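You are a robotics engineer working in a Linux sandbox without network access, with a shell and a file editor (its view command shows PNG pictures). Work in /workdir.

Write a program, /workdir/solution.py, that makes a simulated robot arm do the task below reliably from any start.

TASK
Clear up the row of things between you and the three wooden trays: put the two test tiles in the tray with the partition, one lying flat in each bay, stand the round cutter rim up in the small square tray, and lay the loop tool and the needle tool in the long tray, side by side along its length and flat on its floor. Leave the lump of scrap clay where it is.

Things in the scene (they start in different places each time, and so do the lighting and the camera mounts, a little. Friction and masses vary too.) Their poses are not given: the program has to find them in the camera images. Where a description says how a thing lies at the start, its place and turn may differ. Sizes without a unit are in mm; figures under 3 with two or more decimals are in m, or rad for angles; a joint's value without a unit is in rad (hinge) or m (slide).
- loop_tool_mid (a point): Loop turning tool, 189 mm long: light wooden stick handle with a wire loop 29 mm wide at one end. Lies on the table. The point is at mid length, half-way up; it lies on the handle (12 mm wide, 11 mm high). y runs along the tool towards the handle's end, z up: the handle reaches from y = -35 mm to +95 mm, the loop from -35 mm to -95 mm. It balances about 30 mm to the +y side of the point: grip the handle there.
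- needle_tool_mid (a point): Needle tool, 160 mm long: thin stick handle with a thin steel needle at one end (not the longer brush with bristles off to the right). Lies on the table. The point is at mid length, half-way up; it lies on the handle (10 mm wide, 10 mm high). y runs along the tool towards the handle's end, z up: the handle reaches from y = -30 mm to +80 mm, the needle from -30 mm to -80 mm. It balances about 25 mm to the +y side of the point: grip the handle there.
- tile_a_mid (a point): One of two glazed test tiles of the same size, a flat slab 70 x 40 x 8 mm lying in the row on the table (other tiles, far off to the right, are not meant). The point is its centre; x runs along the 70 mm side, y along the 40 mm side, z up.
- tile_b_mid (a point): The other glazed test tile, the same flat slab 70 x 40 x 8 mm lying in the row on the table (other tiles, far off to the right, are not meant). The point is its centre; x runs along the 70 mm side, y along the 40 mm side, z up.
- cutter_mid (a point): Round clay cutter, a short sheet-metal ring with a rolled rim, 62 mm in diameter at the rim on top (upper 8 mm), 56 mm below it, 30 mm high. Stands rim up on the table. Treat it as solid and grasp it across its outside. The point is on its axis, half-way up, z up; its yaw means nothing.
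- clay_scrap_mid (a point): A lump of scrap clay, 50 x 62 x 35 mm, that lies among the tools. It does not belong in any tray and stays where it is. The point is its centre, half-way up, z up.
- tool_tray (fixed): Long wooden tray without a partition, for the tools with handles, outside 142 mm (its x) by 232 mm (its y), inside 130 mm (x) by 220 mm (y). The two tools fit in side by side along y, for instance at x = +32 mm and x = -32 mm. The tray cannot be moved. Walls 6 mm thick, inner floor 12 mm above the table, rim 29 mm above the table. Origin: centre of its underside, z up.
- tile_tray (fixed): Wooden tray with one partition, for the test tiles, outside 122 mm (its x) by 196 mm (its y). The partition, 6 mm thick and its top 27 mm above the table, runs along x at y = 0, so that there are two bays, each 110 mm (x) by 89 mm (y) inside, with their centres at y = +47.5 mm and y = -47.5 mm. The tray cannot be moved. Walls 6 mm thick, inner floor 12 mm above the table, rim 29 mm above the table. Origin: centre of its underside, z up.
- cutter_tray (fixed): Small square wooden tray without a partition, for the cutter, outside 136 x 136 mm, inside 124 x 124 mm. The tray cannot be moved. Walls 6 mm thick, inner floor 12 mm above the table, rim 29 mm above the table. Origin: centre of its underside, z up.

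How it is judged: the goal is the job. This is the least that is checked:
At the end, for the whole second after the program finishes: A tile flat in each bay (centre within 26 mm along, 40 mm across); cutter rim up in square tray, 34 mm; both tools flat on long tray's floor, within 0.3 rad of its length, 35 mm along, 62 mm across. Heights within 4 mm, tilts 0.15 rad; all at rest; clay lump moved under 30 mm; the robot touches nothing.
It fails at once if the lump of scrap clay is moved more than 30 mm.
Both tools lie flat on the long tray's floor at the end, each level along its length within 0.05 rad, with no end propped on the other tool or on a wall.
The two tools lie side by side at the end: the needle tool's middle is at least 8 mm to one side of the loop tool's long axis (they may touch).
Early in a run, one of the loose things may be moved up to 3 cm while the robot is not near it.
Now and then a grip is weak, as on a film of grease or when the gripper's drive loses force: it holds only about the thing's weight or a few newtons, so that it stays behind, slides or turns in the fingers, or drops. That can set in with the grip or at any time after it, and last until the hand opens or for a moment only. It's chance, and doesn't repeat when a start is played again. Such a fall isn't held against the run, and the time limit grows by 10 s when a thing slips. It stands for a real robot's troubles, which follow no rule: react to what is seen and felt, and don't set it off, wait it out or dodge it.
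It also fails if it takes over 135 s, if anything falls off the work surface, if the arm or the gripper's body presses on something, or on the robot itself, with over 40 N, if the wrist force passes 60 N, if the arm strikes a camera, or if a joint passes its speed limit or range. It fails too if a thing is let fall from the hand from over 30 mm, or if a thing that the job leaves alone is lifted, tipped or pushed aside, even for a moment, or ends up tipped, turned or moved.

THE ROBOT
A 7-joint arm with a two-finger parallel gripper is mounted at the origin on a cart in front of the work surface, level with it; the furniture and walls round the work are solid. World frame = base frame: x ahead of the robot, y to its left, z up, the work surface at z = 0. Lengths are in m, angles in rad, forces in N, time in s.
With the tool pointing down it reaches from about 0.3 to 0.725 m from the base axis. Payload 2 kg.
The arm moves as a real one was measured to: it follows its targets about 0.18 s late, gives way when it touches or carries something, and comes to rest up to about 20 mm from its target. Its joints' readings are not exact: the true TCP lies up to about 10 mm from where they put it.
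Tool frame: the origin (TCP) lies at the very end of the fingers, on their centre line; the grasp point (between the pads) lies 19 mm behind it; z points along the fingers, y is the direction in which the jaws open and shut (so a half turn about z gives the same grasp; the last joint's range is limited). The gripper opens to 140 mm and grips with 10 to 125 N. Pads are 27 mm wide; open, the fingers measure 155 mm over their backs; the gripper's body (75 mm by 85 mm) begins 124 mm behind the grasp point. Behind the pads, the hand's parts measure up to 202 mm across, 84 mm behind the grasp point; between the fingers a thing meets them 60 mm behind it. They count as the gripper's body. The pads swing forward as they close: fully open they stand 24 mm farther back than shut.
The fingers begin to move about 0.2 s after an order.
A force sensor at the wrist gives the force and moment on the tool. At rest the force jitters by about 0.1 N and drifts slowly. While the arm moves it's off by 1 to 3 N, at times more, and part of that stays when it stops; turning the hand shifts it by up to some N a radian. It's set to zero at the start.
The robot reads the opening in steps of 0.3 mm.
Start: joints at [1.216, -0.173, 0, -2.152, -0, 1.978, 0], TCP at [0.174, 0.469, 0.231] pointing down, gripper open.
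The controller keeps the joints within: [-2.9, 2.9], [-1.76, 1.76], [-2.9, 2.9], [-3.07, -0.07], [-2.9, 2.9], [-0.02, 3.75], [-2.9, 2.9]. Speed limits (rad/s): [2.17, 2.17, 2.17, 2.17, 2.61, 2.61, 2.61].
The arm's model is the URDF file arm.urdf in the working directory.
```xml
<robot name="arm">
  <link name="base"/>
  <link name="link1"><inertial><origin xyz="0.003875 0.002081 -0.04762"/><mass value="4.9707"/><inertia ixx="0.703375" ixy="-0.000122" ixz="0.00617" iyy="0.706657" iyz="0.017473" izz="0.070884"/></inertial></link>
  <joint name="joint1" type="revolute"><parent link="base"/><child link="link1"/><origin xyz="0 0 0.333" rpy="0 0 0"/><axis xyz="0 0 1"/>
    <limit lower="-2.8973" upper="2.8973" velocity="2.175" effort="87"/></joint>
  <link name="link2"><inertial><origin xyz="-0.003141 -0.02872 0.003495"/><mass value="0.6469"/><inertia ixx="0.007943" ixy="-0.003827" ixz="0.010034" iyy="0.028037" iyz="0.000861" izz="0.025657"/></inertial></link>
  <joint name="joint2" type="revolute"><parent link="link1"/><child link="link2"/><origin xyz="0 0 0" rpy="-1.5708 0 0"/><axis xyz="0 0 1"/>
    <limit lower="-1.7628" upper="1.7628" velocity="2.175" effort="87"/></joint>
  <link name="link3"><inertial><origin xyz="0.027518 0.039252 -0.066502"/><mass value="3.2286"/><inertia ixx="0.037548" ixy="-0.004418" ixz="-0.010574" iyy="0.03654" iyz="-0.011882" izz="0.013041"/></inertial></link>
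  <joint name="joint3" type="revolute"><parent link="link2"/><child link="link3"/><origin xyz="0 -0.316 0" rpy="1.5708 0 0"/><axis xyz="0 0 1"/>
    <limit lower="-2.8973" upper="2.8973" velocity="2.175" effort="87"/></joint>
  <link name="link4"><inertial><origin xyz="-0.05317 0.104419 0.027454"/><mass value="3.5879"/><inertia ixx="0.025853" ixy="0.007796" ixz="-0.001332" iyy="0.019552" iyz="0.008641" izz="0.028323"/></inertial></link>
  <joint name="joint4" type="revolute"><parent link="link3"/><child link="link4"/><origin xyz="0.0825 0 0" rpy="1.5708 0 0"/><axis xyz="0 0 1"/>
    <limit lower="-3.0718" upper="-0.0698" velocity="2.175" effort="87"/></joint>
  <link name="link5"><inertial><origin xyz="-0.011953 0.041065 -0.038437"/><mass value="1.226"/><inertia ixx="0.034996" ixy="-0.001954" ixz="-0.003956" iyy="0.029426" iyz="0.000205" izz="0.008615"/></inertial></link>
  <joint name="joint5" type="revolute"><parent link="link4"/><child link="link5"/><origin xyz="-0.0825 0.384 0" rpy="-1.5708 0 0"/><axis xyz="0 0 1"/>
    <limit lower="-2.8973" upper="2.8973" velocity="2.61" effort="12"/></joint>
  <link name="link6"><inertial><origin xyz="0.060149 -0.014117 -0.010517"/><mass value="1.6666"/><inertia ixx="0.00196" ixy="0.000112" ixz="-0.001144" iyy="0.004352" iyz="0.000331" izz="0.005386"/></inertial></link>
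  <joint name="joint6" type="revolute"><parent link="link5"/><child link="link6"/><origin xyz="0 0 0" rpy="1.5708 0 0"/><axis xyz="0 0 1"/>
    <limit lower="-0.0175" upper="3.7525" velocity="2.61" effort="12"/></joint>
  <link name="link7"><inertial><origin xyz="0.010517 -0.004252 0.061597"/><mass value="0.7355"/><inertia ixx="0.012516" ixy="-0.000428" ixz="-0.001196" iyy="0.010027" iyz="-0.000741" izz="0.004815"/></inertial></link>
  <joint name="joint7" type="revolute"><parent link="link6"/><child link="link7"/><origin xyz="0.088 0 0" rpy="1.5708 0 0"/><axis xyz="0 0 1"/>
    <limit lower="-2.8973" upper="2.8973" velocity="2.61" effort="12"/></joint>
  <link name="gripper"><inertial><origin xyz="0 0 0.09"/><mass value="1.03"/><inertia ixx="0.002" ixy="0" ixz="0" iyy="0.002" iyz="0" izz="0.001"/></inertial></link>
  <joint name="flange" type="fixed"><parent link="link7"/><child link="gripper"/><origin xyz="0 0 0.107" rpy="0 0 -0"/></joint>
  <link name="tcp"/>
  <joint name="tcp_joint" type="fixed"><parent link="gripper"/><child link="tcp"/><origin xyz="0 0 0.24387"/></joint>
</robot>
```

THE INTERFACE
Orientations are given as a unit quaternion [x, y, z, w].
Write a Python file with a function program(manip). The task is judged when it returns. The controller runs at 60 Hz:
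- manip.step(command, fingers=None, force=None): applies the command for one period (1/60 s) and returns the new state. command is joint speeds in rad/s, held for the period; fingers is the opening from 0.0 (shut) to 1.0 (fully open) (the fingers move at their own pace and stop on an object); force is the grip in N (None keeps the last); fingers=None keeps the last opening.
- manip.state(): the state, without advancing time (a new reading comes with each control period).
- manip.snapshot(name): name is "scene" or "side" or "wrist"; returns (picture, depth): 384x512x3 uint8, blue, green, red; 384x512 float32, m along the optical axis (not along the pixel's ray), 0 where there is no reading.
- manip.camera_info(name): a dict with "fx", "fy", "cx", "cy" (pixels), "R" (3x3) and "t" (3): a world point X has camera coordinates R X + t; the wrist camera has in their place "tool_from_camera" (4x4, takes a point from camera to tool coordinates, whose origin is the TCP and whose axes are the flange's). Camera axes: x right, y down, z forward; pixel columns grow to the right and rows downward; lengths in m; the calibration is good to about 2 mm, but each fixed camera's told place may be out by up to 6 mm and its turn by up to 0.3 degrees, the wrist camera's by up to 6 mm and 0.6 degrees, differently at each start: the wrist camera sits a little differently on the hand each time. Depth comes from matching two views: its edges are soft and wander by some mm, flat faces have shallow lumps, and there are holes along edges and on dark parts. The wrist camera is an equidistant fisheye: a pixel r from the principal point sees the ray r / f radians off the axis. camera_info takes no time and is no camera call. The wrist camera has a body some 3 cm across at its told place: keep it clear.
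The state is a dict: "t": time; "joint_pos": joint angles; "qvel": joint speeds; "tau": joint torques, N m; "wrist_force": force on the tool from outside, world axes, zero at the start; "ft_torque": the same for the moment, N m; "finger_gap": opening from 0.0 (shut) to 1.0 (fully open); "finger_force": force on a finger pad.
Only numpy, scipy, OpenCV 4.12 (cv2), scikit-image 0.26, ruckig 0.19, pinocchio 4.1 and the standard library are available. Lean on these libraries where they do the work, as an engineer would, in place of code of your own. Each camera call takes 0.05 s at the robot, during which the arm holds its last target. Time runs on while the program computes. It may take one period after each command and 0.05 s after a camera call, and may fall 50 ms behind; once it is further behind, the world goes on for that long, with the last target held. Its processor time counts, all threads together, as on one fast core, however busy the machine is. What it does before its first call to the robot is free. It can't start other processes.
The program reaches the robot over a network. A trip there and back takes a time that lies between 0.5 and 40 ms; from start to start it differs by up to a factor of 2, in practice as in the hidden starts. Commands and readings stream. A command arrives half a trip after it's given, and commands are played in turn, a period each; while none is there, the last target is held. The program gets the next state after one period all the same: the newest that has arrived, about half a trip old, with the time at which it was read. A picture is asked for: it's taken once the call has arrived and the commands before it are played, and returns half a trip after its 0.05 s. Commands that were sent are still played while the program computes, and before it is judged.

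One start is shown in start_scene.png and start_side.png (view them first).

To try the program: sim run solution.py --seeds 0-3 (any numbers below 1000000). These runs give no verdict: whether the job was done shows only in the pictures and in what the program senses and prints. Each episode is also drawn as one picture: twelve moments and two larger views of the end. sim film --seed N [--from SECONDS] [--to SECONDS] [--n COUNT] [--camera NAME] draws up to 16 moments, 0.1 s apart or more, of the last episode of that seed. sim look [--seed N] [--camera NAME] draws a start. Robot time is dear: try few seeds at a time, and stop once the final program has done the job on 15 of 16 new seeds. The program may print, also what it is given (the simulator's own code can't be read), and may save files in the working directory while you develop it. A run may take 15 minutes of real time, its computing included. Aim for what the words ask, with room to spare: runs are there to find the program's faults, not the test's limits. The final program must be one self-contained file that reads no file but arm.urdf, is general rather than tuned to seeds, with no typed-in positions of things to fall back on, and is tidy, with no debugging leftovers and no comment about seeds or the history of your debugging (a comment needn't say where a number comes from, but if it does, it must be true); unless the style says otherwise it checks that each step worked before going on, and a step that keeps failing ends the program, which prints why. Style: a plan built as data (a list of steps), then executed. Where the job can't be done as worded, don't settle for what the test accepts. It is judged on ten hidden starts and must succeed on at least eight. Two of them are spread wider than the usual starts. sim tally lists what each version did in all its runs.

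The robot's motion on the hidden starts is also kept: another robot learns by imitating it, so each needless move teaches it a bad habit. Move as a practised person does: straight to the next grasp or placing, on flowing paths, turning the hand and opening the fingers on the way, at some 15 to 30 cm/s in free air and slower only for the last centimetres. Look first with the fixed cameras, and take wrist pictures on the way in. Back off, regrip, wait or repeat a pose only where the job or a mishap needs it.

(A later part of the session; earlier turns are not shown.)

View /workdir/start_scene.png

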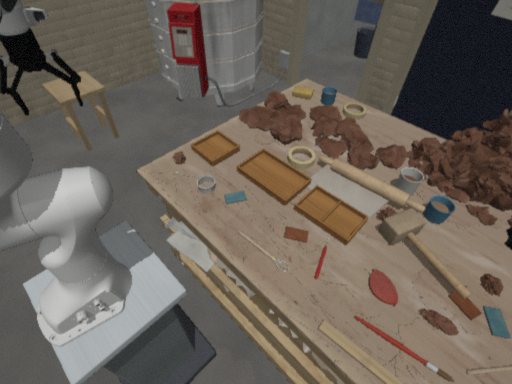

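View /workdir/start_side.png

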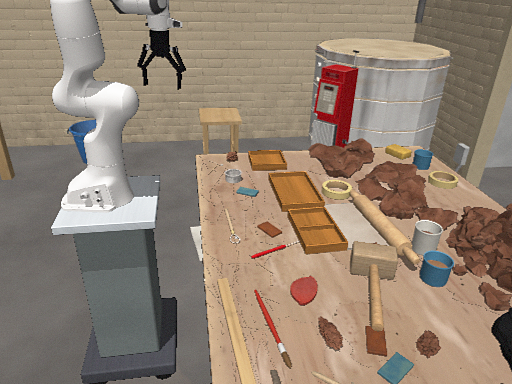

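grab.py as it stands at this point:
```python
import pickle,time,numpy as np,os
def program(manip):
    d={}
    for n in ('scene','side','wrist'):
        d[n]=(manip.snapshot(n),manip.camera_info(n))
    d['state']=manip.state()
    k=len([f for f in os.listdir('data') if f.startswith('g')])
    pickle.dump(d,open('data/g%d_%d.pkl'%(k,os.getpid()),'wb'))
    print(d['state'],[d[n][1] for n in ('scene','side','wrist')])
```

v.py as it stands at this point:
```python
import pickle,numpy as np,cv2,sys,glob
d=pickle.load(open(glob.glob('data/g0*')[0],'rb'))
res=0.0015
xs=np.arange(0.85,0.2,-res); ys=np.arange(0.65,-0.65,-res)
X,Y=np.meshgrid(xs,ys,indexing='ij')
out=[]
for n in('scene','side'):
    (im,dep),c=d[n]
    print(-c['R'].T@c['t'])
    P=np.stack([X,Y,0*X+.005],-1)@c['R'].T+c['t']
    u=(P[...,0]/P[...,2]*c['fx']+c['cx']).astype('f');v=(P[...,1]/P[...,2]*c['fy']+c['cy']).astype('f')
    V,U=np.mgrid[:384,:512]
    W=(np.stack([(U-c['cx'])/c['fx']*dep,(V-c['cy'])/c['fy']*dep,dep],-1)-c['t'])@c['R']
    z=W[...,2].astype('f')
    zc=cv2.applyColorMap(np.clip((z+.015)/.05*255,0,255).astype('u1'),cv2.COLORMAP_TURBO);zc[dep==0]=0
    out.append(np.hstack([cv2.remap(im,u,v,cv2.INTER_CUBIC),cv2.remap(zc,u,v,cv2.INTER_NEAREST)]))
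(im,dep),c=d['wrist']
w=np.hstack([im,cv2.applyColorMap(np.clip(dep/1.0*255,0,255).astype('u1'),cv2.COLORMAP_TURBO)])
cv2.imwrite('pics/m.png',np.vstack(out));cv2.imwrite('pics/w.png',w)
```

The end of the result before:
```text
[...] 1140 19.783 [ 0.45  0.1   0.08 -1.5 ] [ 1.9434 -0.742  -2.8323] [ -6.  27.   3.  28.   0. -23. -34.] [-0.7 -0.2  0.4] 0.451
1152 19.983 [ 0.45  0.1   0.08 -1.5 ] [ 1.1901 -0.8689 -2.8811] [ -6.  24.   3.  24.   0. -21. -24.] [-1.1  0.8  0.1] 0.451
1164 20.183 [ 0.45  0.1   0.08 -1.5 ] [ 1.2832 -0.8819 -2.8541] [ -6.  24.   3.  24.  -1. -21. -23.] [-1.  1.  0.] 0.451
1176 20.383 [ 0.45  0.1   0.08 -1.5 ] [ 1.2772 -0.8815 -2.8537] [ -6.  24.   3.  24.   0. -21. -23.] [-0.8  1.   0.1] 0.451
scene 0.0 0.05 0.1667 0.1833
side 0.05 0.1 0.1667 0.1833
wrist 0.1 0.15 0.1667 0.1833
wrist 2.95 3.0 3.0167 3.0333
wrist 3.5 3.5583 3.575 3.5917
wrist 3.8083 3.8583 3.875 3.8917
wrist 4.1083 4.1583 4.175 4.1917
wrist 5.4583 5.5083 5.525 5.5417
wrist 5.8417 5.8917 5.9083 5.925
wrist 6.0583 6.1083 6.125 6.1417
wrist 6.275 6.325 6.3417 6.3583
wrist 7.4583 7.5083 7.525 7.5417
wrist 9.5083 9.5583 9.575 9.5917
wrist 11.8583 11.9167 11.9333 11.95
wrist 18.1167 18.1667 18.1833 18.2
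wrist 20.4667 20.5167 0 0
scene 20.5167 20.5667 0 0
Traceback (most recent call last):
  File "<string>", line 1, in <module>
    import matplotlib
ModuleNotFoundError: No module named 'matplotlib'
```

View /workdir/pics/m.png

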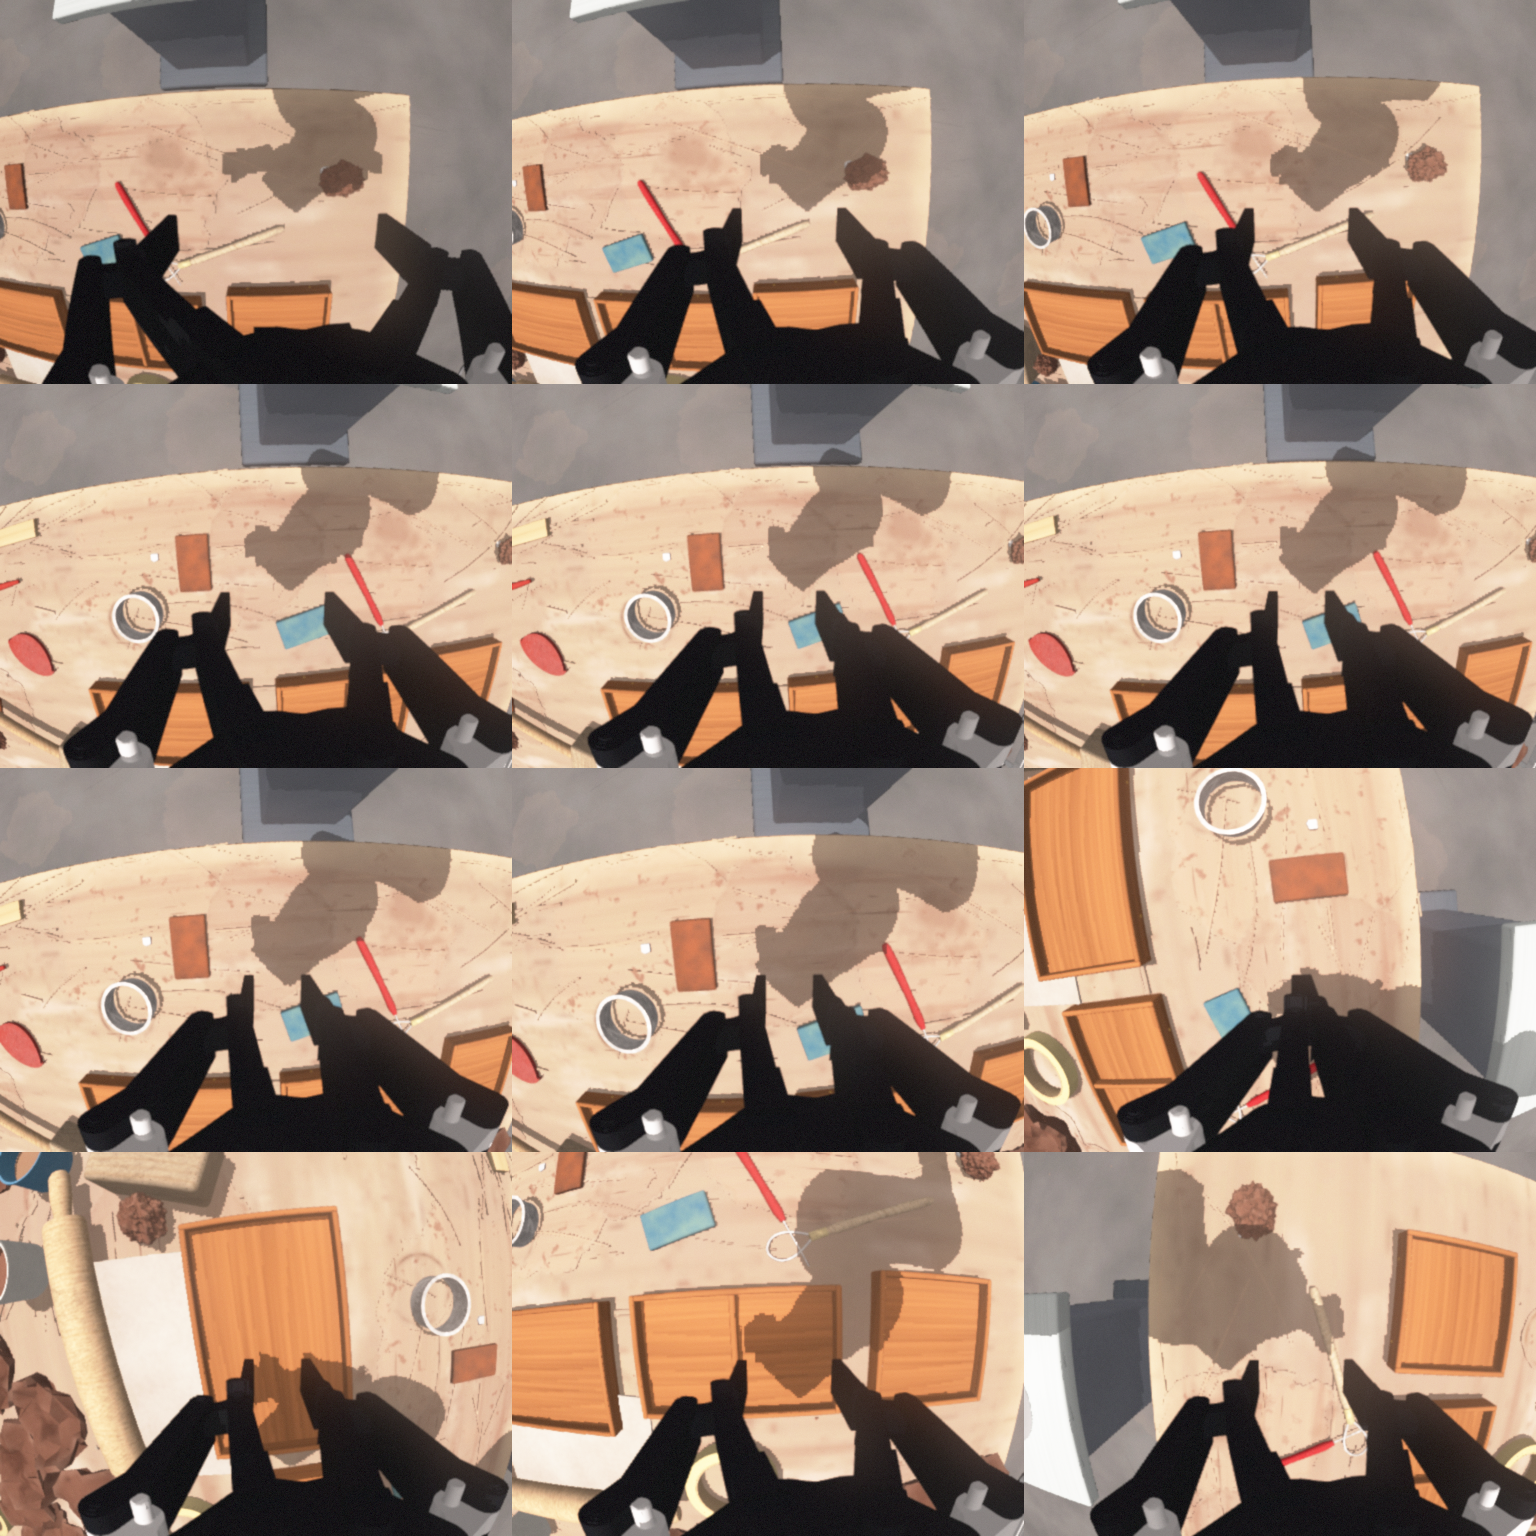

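```bash
cd /workdir; cat kin.txt > a2.py; cat >> a2.py <<'E'
import glob,cv2
from scipy.optimize import least_squares
from scipy.signal import savgol_filter as sg
log,pics=pickle.load(open(glob.glob('data/e1*')[0],'rb'))
np.set_printoptions(precision=4,suppress=True,linewidth=170)
t=np.array([s['t'] for p,q,s in log]);qc=np.array([q for p,q,s in log]);q=np.array([s['joint_pos'] for p,_,s in log]);v=np.array([s['qvel'] for p,_,s in log]);tau=np.array([s['tau'] for p,_,s in log])
a=sg(v,9,2,deriv=1,delta=1/60,axis=0)
e=qc-q
print('q noise',q[150:165].std(0))
for j in (0,1,3,5,6):
    k=abs(v[:,j])>.03
    A=np.c_[v[:,j],a[:,j],np.sign(v[:,j])][k];c=np.linalg.lstsq(A,e[k,j],rcond=None)[0];print(j,c,(A@c-e[k,j]).std())
Js=np.array([pin.computeFrameJacobian(M,D,x,M.getFrameId('gripper'),pin.LOCAL_WORLD_ALIGNED).copy() for x in q])
Ms=np.array([pin.crba(M,D,x).copy() for x in q]);Ms=np.triu(Ms)+np.triu(Ms,1).transpose(0,2,1)
def res(x):
    Kp=np.einsum('nki,k,nkj->nij',Js,np.repeat(x[:2],3),Js)+np.diag(x[4:11])
    Kd=np.einsum('nki,k,nkj->nij',Js,np.repeat(x[2:4],3),Js)+np.diag(x[11:18])
    r=np.einsum('nij,nj->ni',Kp,e-x[25]*v)-np.einsum('nij,nj->ni',Kd,v)-np.einsum('nij,nj->ni',Ms,a)-x[18:25]*np.sign(v)
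    return np.r_[(r*(abs(v)>.03)).ravel(),.02*(x/x0-1),(x[[0,4,5,7,9,10]]/x0[[0,4,5,7,9,10]]-1)*.3]
x0=np.r_[400,15,37,2,40,30,50,25,35,25,10,4,6,5,5,3,2,1,[.5]*7,.02]
r=least_squares(res,x0);print(r.x,r.fun.std())
# wrist depth
V,U=np.mgrid[:384,:512]
outs=[]
for i,(n,(im,dep),c,s0,s1,k) in enumerate(pics):
    if n!='wrist' or i<3: continue
    x=(U-c['cx'])/c['fx'];y=(V-c['cy'])/c['fy'];r=np.hypot(x,y);g=np.tan(r)/r
    P=np.stack([x*g*dep,y*g*dep,dep],-1)
    o=[]
    for s in(s0,s1):
        T=fk(s['joint_pos'])@c['tool_from_camera'];W=P@T[:3,:3].T+T[:3,3]
        m=(dep>0)&(abs(W[...,2])<.02)&(W[...,0]>.31)&(W[...,0]<.54)&(r<.7)
        A=np.c_[W[m][:,:2]-fk(s['joint_pos'])[:2,3],np.ones(m.sum())];z=W[m][:,2];w=np.ones(len(z),bool)
        for it in range(6):
            co=np.linalg.lstsq(A[w],z[w],rcond=None)[0];w=abs(A@co-z)<2*(A[w]@co-z[w]).std()
        o.append(co*1000)
    print(i,*o,(A[w]@co-z[w]).std(),fk(s['joint_pos'])[:3,3])
    z=W[...,2]-(W[...,:2]-fk(s['joint_pos'])[:2,3])@co[:2]-co[2]
    zc=cv2.applyColorMap(np.clip((z+.008)/.04*255,0,255).astype('u1'),cv2.COLORMAP_TURBO);zc[dep==0]=0
    if i in(7,11,14,15): outs.append(zc)
    if i==14: cv2.imwrite('pics/w.png',cv2.resize(im[:160,120:440],None,fx=4,fy=4,interpolation=cv2.INTER_CUBIC))
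cv2.imwrite('pics/m.png',np.vstack([np.hstack(outs[:2]),np.hstack(outs[2:])]))
E
python a2.py
```

View /workdir/pics/m.png

View /workdir/pics/w.png

```text
q noise [0. 0. 0. 0. 0. 0. 0.]
0 [0.1546 0.0154 0.0099] 0.006834290837316358
1 [0.2293 0.0279 0.0183] 0.008457342076969842
3 [0.2224 0.0225 0.0262] 0.012328201026961472
5 [0.202  0.0137 0.02  ] 0.00793785442473213
6 [0.1718 0.0121 0.0243] 0.007758762531694501
[169.5501  -2.0356  19.8049  -0.2701  26.2324   9.6726  50.       5.0862  35.       9.8751   1.9376   3.9417   2.0702   5.       1.9132   3.       1.2471   0.2566
   0.6507   0.4694   0.5      0.3404   0.5      0.0549   0.0011   0.0176] 0.1342048523518189
3 [ 15.2648 -19.2023   2.0862] [ 15.2464 -19.2266   2.0673] 0.0007324305796258886 [0.4145 0.1473 0.1477]
4 [ 14.3531 -19.7797   2.1669] [ 13.7034 -19.8194   1.8295] 0.0007454215632542309 [0.422  0.122  0.1473]
5 [ 12.2366 -21.4573   2.3392] [ 12.4163 -20.8932   2.3503] 0.0007470644380574665 [0.4276 0.0484 0.1459]
6 [  8.3696 -23.4288   2.5866] [  8.2868 -23.0778   2.5968] 0.0007644914301415019 [ 0.4244 -0.0465  0.1474]
7 [  0.2943 -22.4621   2.8446] [  0.2913 -22.4416   2.839 ] 0.000819522969144383 [ 0.4144 -0.1475  0.1477]
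8 [  0.9782 -22.6102   2.8472] [  2.2376 -23.0031   1.6857] 0.0008230923970737133 [ 0.416  -0.1481  0.1458]
9 [  0.9315 -22.2029   2.8835] [  2.1888 -22.6343  -1.8833] 0.000807664094370243 [ 0.4196 -0.1494  0.1314]
10 [  1.9967 -21.4186   2.9849] [  2.2346 -21.5648  -3.0638] 0.000762699520781987 [ 0.4197 -0.1495  0.1058]
11 [  3.7632 -19.4744   3.1108] [  3.7577 -19.4751   3.1135] 0.0006772493614766936 [ 0.4189 -0.1494  0.0693]
12 [  4.5055 -16.4088   3.213 ] [  4.546  -16.4482   3.223 ] 0.0007413798849806557 [ 0.4189 -0.1493  0.0693]
13 [ -5.8561 -17.1356   3.3392] [ -5.889  -17.1353   3.3075] 0.0007178128336148687 [ 0.6319 -0.2792  0.0773]
14 [  0.5524 -21.8162   1.7838] [  0.5714 -21.8174   1.7868] 0.0007413443090230022 [0.6244 0.0011 0.0759]
15 [ 10.2805 -17.2427   2.48  ] [ 10.2808 -17.2243   2.474 ] 0.000655891497282956 [0.4513 0.0991 0.0771]
```

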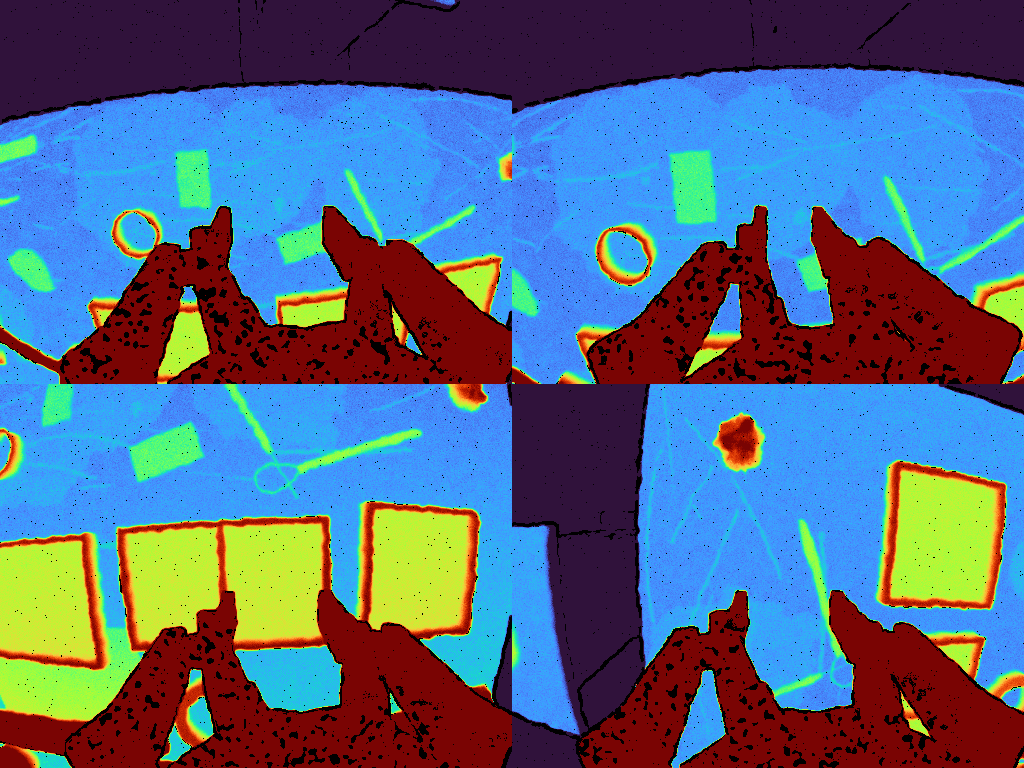

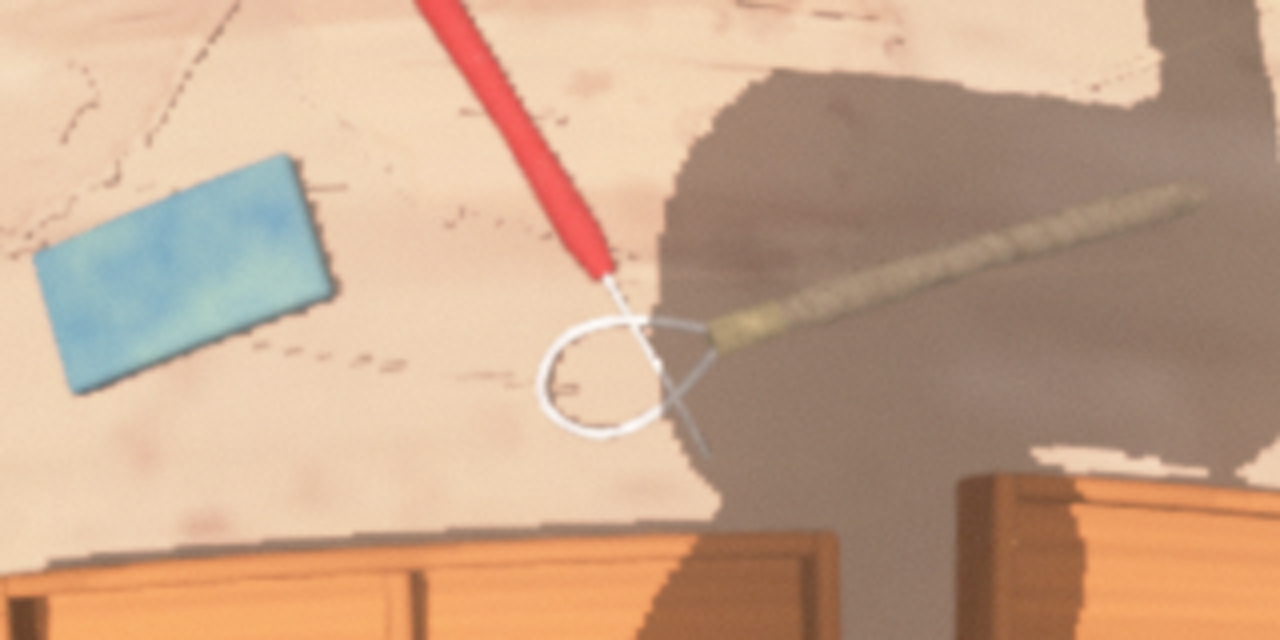

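```bash
cd /workdir; rm data/g*; sed -i '/print/d' grab.py; for s in $(seq 0 19); do sim run grab.py --seeds $s-$s >/dev/null; mv data/g*.pkl data/s$s.pkl; done
cat > v.py <<'E'
import pickle,numpy as np,cv2,sys,glob
res=0.0025
xs=np.arange(0.8,0.25,-res); ys=np.arange(0.42,-0.65,-res)
X,Y=np.meshgrid(xs,ys,indexing='ij')
out=[];w=[]
for s in range(20):
    d=pickle.load(open(f'data/s{s}.pkl','rb'))
    (im,dep),c=d['scene']
    P=np.stack([X,Y,0*X+.005],-1)@c['R'].T+c['t']
    u=(P[...,0]/P[...,2]*c['fx']+c['cx']).astype('f');v=(P[...,1]/P[...,2]*c['fy']+c['cy']).astype('f')
    o=cv2.remap(im,u,v,cv2.INTER_CUBIC);cv2.putText(o,str(s),(3,20),0,.6,(255,255,255));out.append(o)
    (im,dep),c=d['wrist']
    if s<6:
        z=cv2.applyColorMap(np.clip((dep-.15)/.08*255,0,255).astype('u1'),cv2.COLORMAP_TURBO)
        w.append(cv2.resize(np.hstack([im[195:275,120:200],z[195:275,120:200],im[195:275,360:440],z[195:275,360:440]]),None,fx=3,fy=3,interpolation=0))
    print(c['tool_from_camera'][:3,3],c['fx'],c['cx'])
cv2.imwrite('pics/m.png',np.vstack([np.hstack(out[i:i+4]) for i in range(0,20,4)]));cv2.imwrite('pics/w.png',np.vstack([np.hstack(w[i:i+2]) for i in (0,2,4)]))
E
python v.py
```

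View /workdir/pics/m.png

View /workdir/pics/w.png

```text
[-0.06669053  0.01618516 -0.22385254] 307.84298497990454 259.4555926282637
[-0.06669082  0.01618522 -0.2238466 ] 307.84298497990454 259.4555926282637
[-0.06669819  0.01618427 -0.22384063] 307.84298497990454 259.4555926282637
[-0.06669323  0.01618482 -0.22384895] 307.84298497990454 259.4555926282637
[-0.06668827  0.01618562 -0.22384609] 307.84298497990454 259.4555926282637
[-0.06669832  0.01618416 -0.22384445] 307.84298497990454 259.4555926282637
[-0.06669114  0.01618516 -0.22384743] 307.84298497990454 259.4555926282637
[-0.06668808  0.01618575 -0.2238417 ] 307.84298497990454 259.4555926282637
[-0.06669881  0.0161842  -0.22383987] 307.84298497990454 259.4555926282637
[-0.06669338  0.01618489 -0.22384398] 307.84298497990454 259.4555926282637
[-0.06669102  0.01618514 -0.22384962] 307.84298497990454 259.4555926282637
[-0.06669483  0.01618488 -0.22383636] 307.84298497990454 259.4555926282637
[-0.06669635  0.01618435 -0.22384959] 307.84298497990454 259.4555926282637
[-0.06669513  0.01618471 -0.22384096] 307.84298497990454 259.4555926282637
[-0.06669438  0.01618464 -0.22384945] 307.84298497990454 259.4555926282637
[-0.0666952   0.01618455 -0.22384758] 307.84298497990454 259.4555926282637
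[-0.06669587  0.01618458 -0.22384168] 307.84298497990454 259.4555926282637
[-0.06669983  0.01618403 -0.22384095] 307.84298497990454 259.4555926282637
[-0.06669893  0.01618406 -0.22384513] 307.84298497990454 259.4555926282637
[-0.06670103  0.01618373 -0.22384669] 307.84298497990454 259.4555926282637
```

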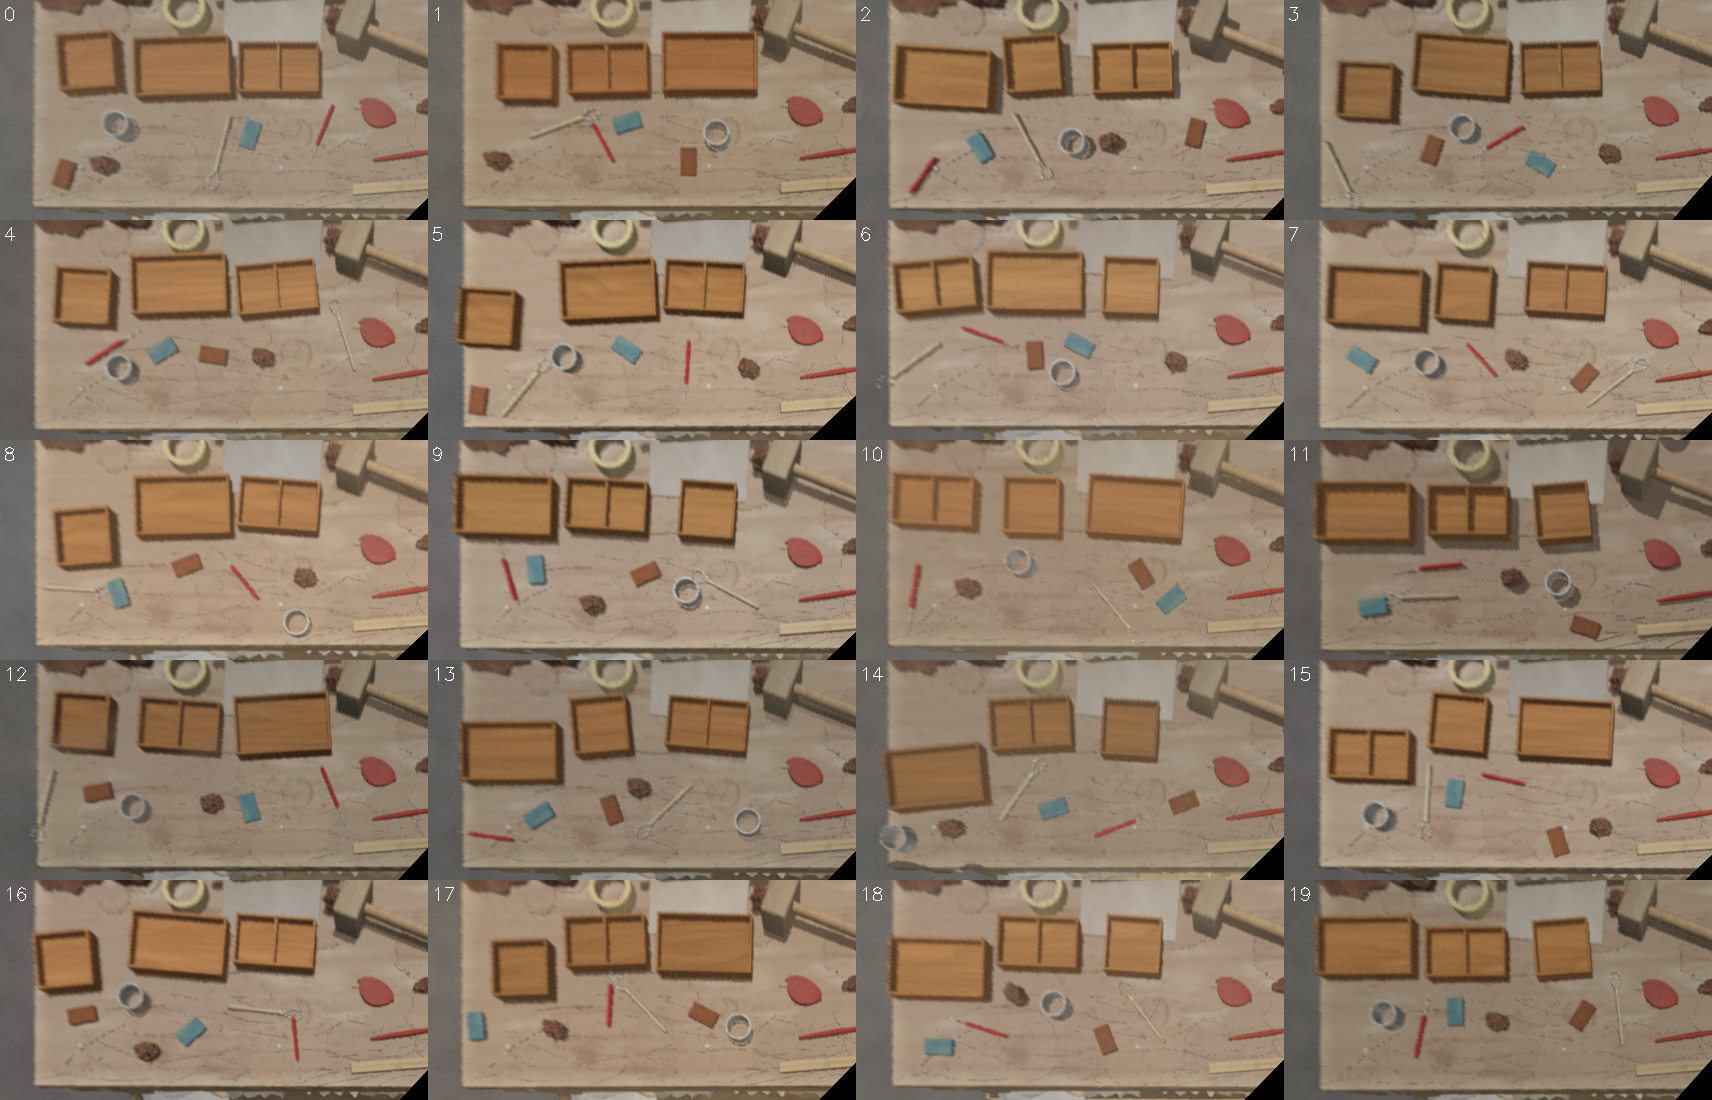

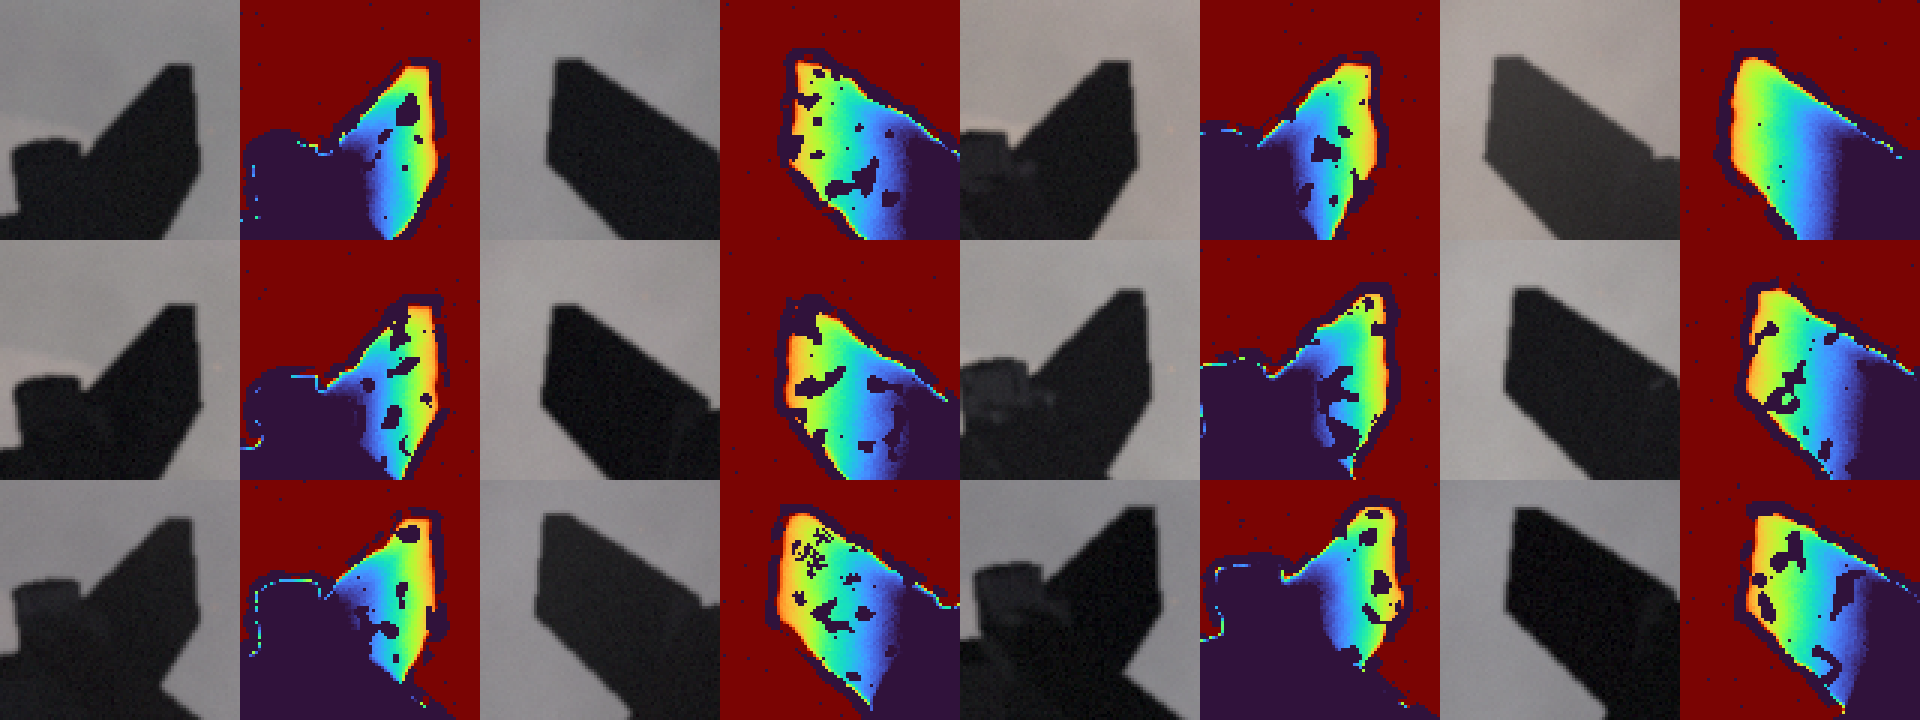

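```bash
cd /workdir; cat kin.txt > a3.py; cat >> a3.py <<'E'
import cv2,glob
from scipy.ndimage import map_coordinates
np.set_printoptions(precision=2,suppress=True,linewidth=170)
V,U=np.mgrid[:384,:512]
def calib(im,c):
    g=im.mean(2);T=c['tool_from_camera'].copy()
    def edge(a,b):
        P=np.linspace(a,b,100);C=(P-T[:3,3])@T[:3,:3];r=np.hypot(C[:,0],C[:,1]);k=np.arctan2(r,C[:,2])/r
        v=map_coordinates(g,[c['cy']+c['fy']*k*C[:,1],c['cx']+c['fx']*k*C[:,0]],order=1)
        lv=(np.median(v[:10])+v.min())/2;i=np.argmax(v<lv);return P[i-1]+(P[i]-P[i-1])*(v[i-1]-lv)/(v[i-1]-v[i])
    for it in range(3):
        ys=[np.mean([edge([x,s*.056,-.024],[x,s*.084,-.024])[1] for x in np.linspace(-.006,.006,7)]) for s in(-1,1)]
        k=.14/(ys[1]-ys[0]);mid=np.array([-.0135,np.mean(ys),-.024])
        T[:3,3]=np.array([-.0135,0,-.024])+k*(T[:3,3]-mid)
        T[0,3]-=np.mean([edge([-.027,s*y,-.024],[0,s*y,-.024])[0] for s in(-1,1) for y in(.072,.073,.074)])+.0135
    return T
O=[]
for s in range(20):
    d=pickle.load(open(f'data/s{s}.pkl','rb'));(im,dep),c=d['wrist'];T=calib(im,c)
    x=(U-c['cx'])/c['fx'];y=(V-c['cy'])/c['fy'];r=np.hypot(x,y);g=np.tan(r)/r
    W=np.stack([x*g*dep,y*g*dep,dep],-1)@T[:3,:3].T+T[:3,3]
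    m=(dep>0)&(abs(W[...,0])<.009)&(W[...,2]>-.07)&(W[...,2]<-.032)&(abs(abs(W[...,1])-.07)<.006)
    o=np.r_[T[:3,3]-c['tool_from_camera'][:3,3],np.median(W[m&(W[...,1]>0)][:,1]),np.median(W[m&(W[...,1]<0)][:,1])]*1000
    print(s,o);O.append(o)
print(np.mean(O,0),np.std(O,0))
log,pics=pickle.load(open(glob.glob('data/e1*')[0],'rb'));T=calib(pics[2][1][0],pics[2][2]);out=[]
for i in (3,7,11,12):
    im,dep=pics[i][1];W=np.stack([x*g*dep,y*g*dep,dep],-1)@T[:3,:3].T+T[:3,3]
    P=W[cv2.erode((im.max(2)<60).astype('u1'),np.ones((3,3)))*(dep>0)>0];P=P[P[:,2]<.02]
    o=np.full((400,480,3),255,'u1');o[(np.arange(400)-40)%20==0]=200;o[:,::20]=200
    k=(abs(P[:,1])<.119)&(P[:,2]>-.179);P=P[k]
    o[(360+P[:,2]*2000).astype(int),(240+P[:,1]*2000).astype(int)]=0;out.append(o)
cv2.imwrite('pics/m.png',np.vstack([np.hstack(out[:2]),np.hstack(out[2:])]))
# colours
for i in (3,11,14):
    cv2.imwrite(f'pics/c{i}.png',pics[i][1][0])
E
python a3.py
```

View /workdir/pics/m.png

```text
0 [ -3.33   2.31   2.44  69.59 -70.7 ]
1 [ -2.76  -3.17   1.84  69.75 -70.22]
2 [ -4.6    2.29   0.42  70.44 -70.12]
3 [  0.1    0.92   3.67  69.99 -70.83]
4 [  1.44   0.98  -3.27  69.8  -69.87]
5 [  4.11   2.5   -0.59  69.93 -70.49]
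6 [ -0.46   2.68   5.54  69.68 -70.15]
7 [ -0.48  -0.36   3.02  70.42 -70.65]
8 [ -1.91  -0.59   2.83  70.19 -69.73]
9 [  0.55   3.67   2.65  70.2  -69.92]
10 [ -3.15  -3.09  -1.77  69.75 -70.07]
11 [ -4.59   3.45  -0.74  70.67 -69.88]
12 [  1.46   0.22   5.12  69.68 -70.34]
13 [ -0.13   4.48   3.95  69.93 -69.71]
14 [ -2.45   2.12   1.66  69.94 -70.54]
15 [ -0.17  -4.63   4.93  69.59 -70.19]
16 [ -3.39   0.31   4.19  70.27 -70.17]
17 [  3.25   0.44   5.51  70.42 -70.06]
18 [ -3.88   1.97   5.12  70.21 -70.64]
19 [ -1.25  -2.08   1.19  69.63 -69.85]
[ -1.08   0.72   2.39  70.   -70.21] [2.43 2.4  2.48 0.32 0.33]
```

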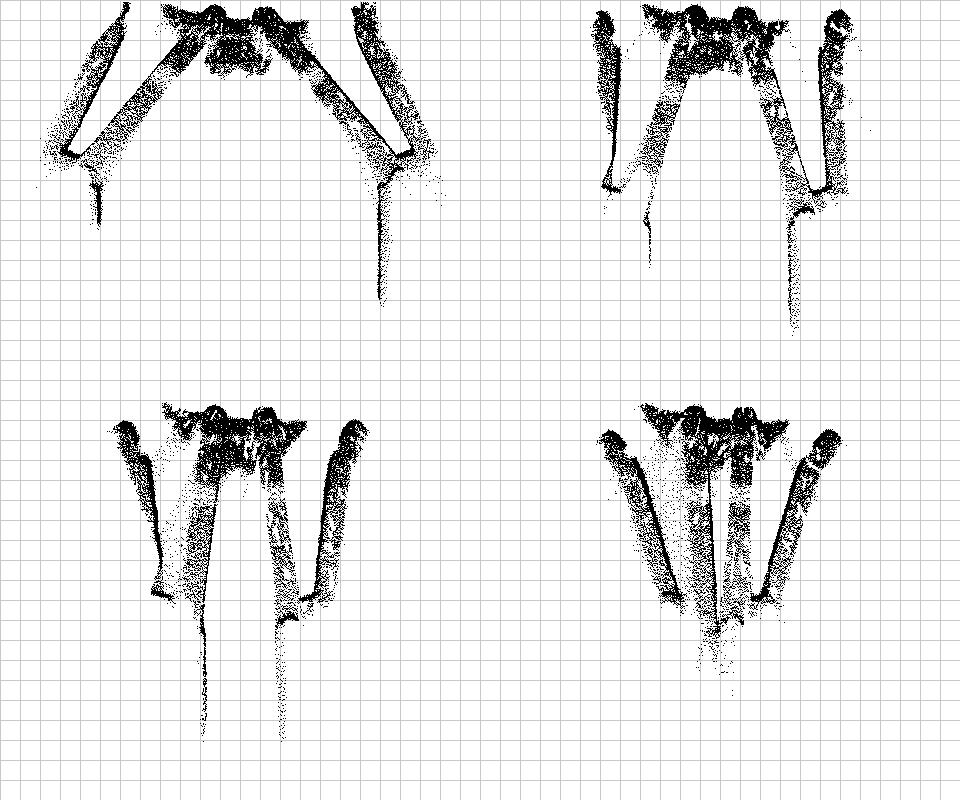

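```bash
cd /workdir; cat > a4.py <<'E'
import cv2,numpy as np,pickle
def hsv(im,u,v):
    p=np.median(im[v-1:v+2,u-1:u+2].reshape(-1,3),0).astype('u1');return p,cv2.cvtColor(p[None,None],cv2.COLOR_BGR2HSV)[0,0]
a=cv2.imread('pics/c14.png');b=cv2.imread('pics/c11.png')
for n,im,u,v in [('teal',a,165,70),('red',a,258,45),('loopsh',a,360,65),('tablesh',a,360,100),('table',a,200,110),('tray',a,180,200),('traysh',a,280,200),('brown',b,182,185),('loop',b,470,232),('cutin',b,120,265),('clay',a,465,12)]: print(n,*hsv(im,u,v))
res=0.0025
xs=np.arange(0.8,0.25,-res); ys=np.arange(0.42,-0.65,-res)
X,Y=np.meshgrid(xs,ys,indexing='ij');out=[]
for s in (1,2,10,11,14):
    d=pickle.load(open(f'data/s{s}.pkl','rb'))
    (im,dep),c=d['scene']
    P=np.stack([X,Y,0*X+.005],-1)@c['R'].T+c['t']
    u=(P[...,0]/P[...,2]*c['fx']+c['cx']).astype('f');v=(P[...,1]/P[...,2]*c['fy']+c['cy']).astype('f')
    o=cv2.remap(im,u,v,cv2.INTER_CUBIC).astype('f')+4
    A=np.log(o[...,2]/o[...,1]);B=np.log(o[...,1]/o[...,0])
    a0,b0=np.median(A[110:200,50:350]),np.median(B[110:200,50:350]);print(s,a0,b0)
    cm=lambda x:cv2.applyColorMap(np.clip(x*255,0,255).astype('u1'),cv2.COLORMAP_TURBO)
    out.append(np.hstack([cm((A-a0)/1.2+.35),cm((B-b0)/1.+.35),cm((A-a0-B+b0)/.4+.5)]))
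for im in(a,b):
    o=cv2.resize(im,(428,321))[:220].astype('f')+4
    A=np.log(o[...,2]/o[...,1]);B=np.log(o[...,1]/o[...,0]);a0,b0=np.median(A[60:120]),np.median(B[60:120]);print(a0,b0)
    out.append(np.hstack([cm((A-a0)/1.2+.35),cm((B-b0)/1.+.35),cm((A-a0-B+b0)/.4+.5)]))
cv2.imwrite('pics/m.png',np.vstack([o[:,:1284] for o in out]))
E
python a4.py
```

View /workdir/pics/m.png

```text
teal [195 186 146] [ 96  64 195]
red [ 95  99 245] [  1 156 245]
loopsh [121 142 167] [ 14  70 167]
tablesh [109 124 149] [ 11  68 149]
table [178 207 238] [ 15  64 238]
tray [ 94 153 234] [ 13 153 234]
traysh [ 58  90 142] [ 11 151 142]
brown [ 88 126 213] [  9 150 213]
loop [171 199 234] [ 13  69 234]
cutin [140 165 199] [ 13  76 199]
clay [ 83 102 147] [  9 111 147]
1 0.13353144 0.17958558
2 0.12155522 0.14541705
10 0.13353144 0.163325
11 0.1346569 0.15139967
14 0.12177192 0.15415064
0.13707964 0.1518805
0.14595394 0.15672155
```

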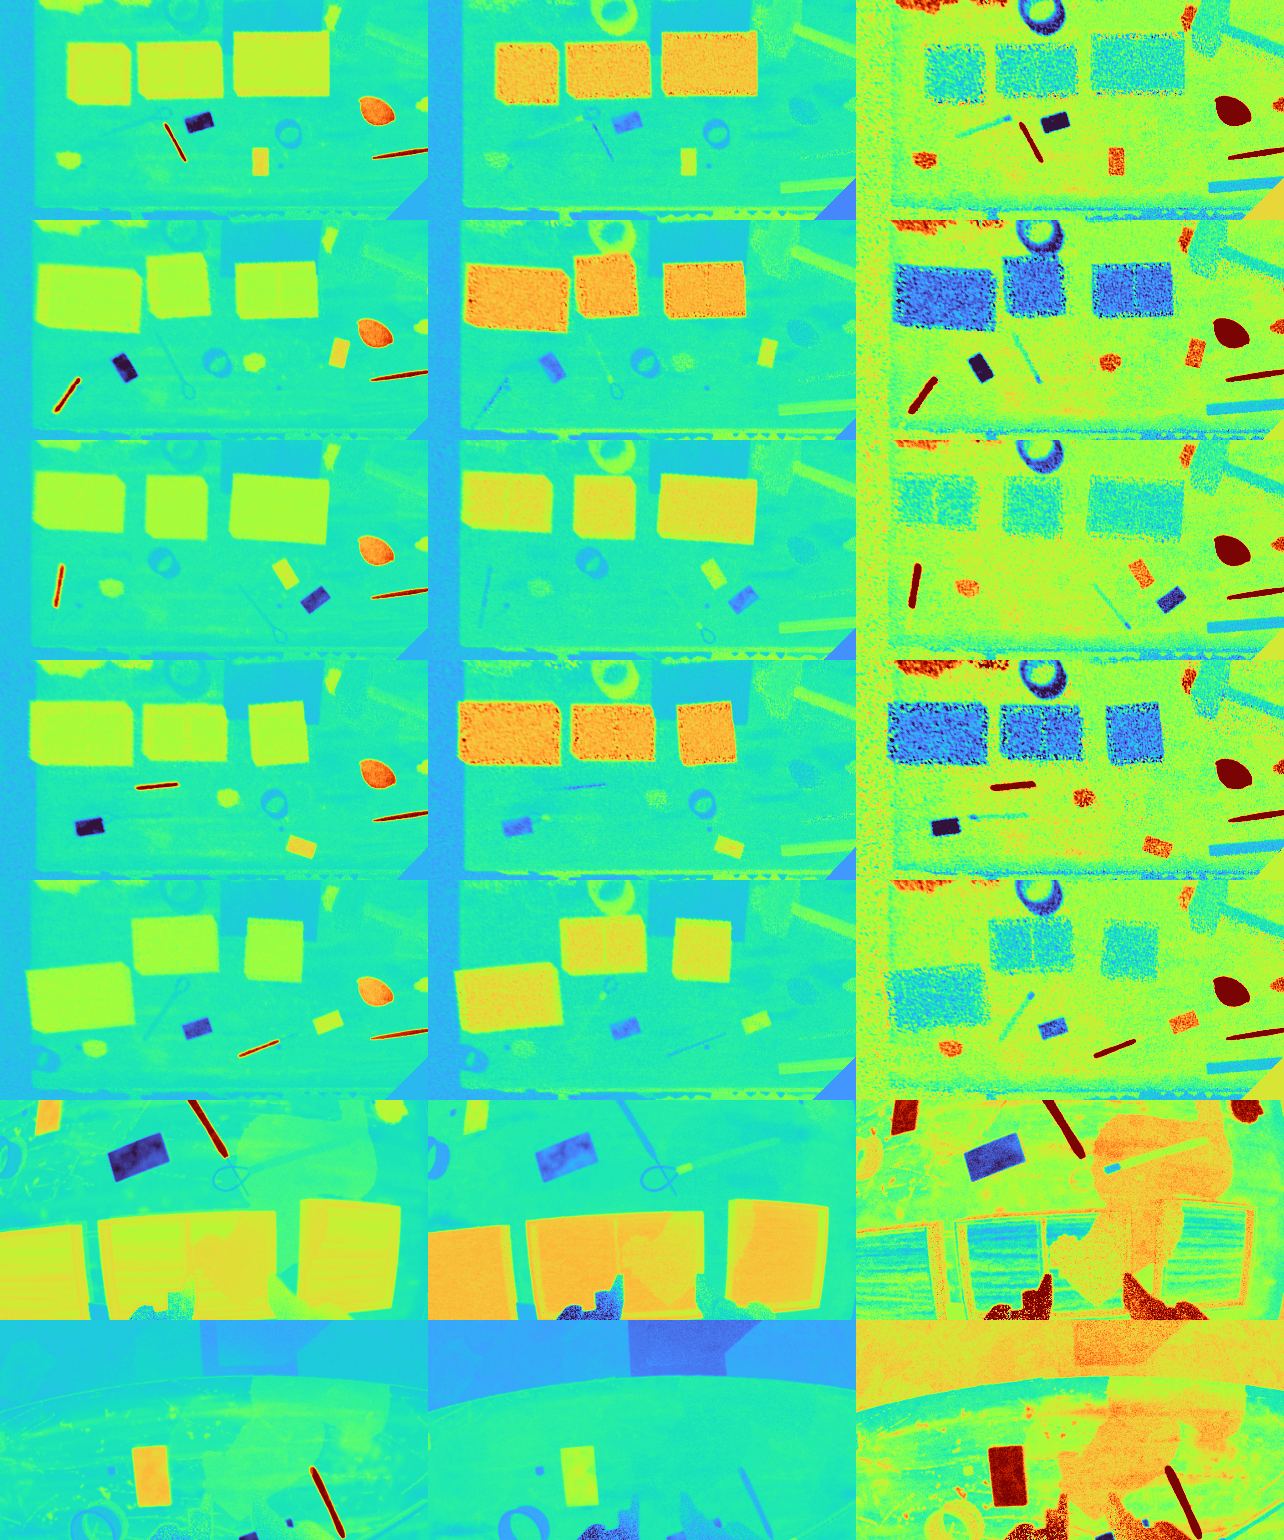

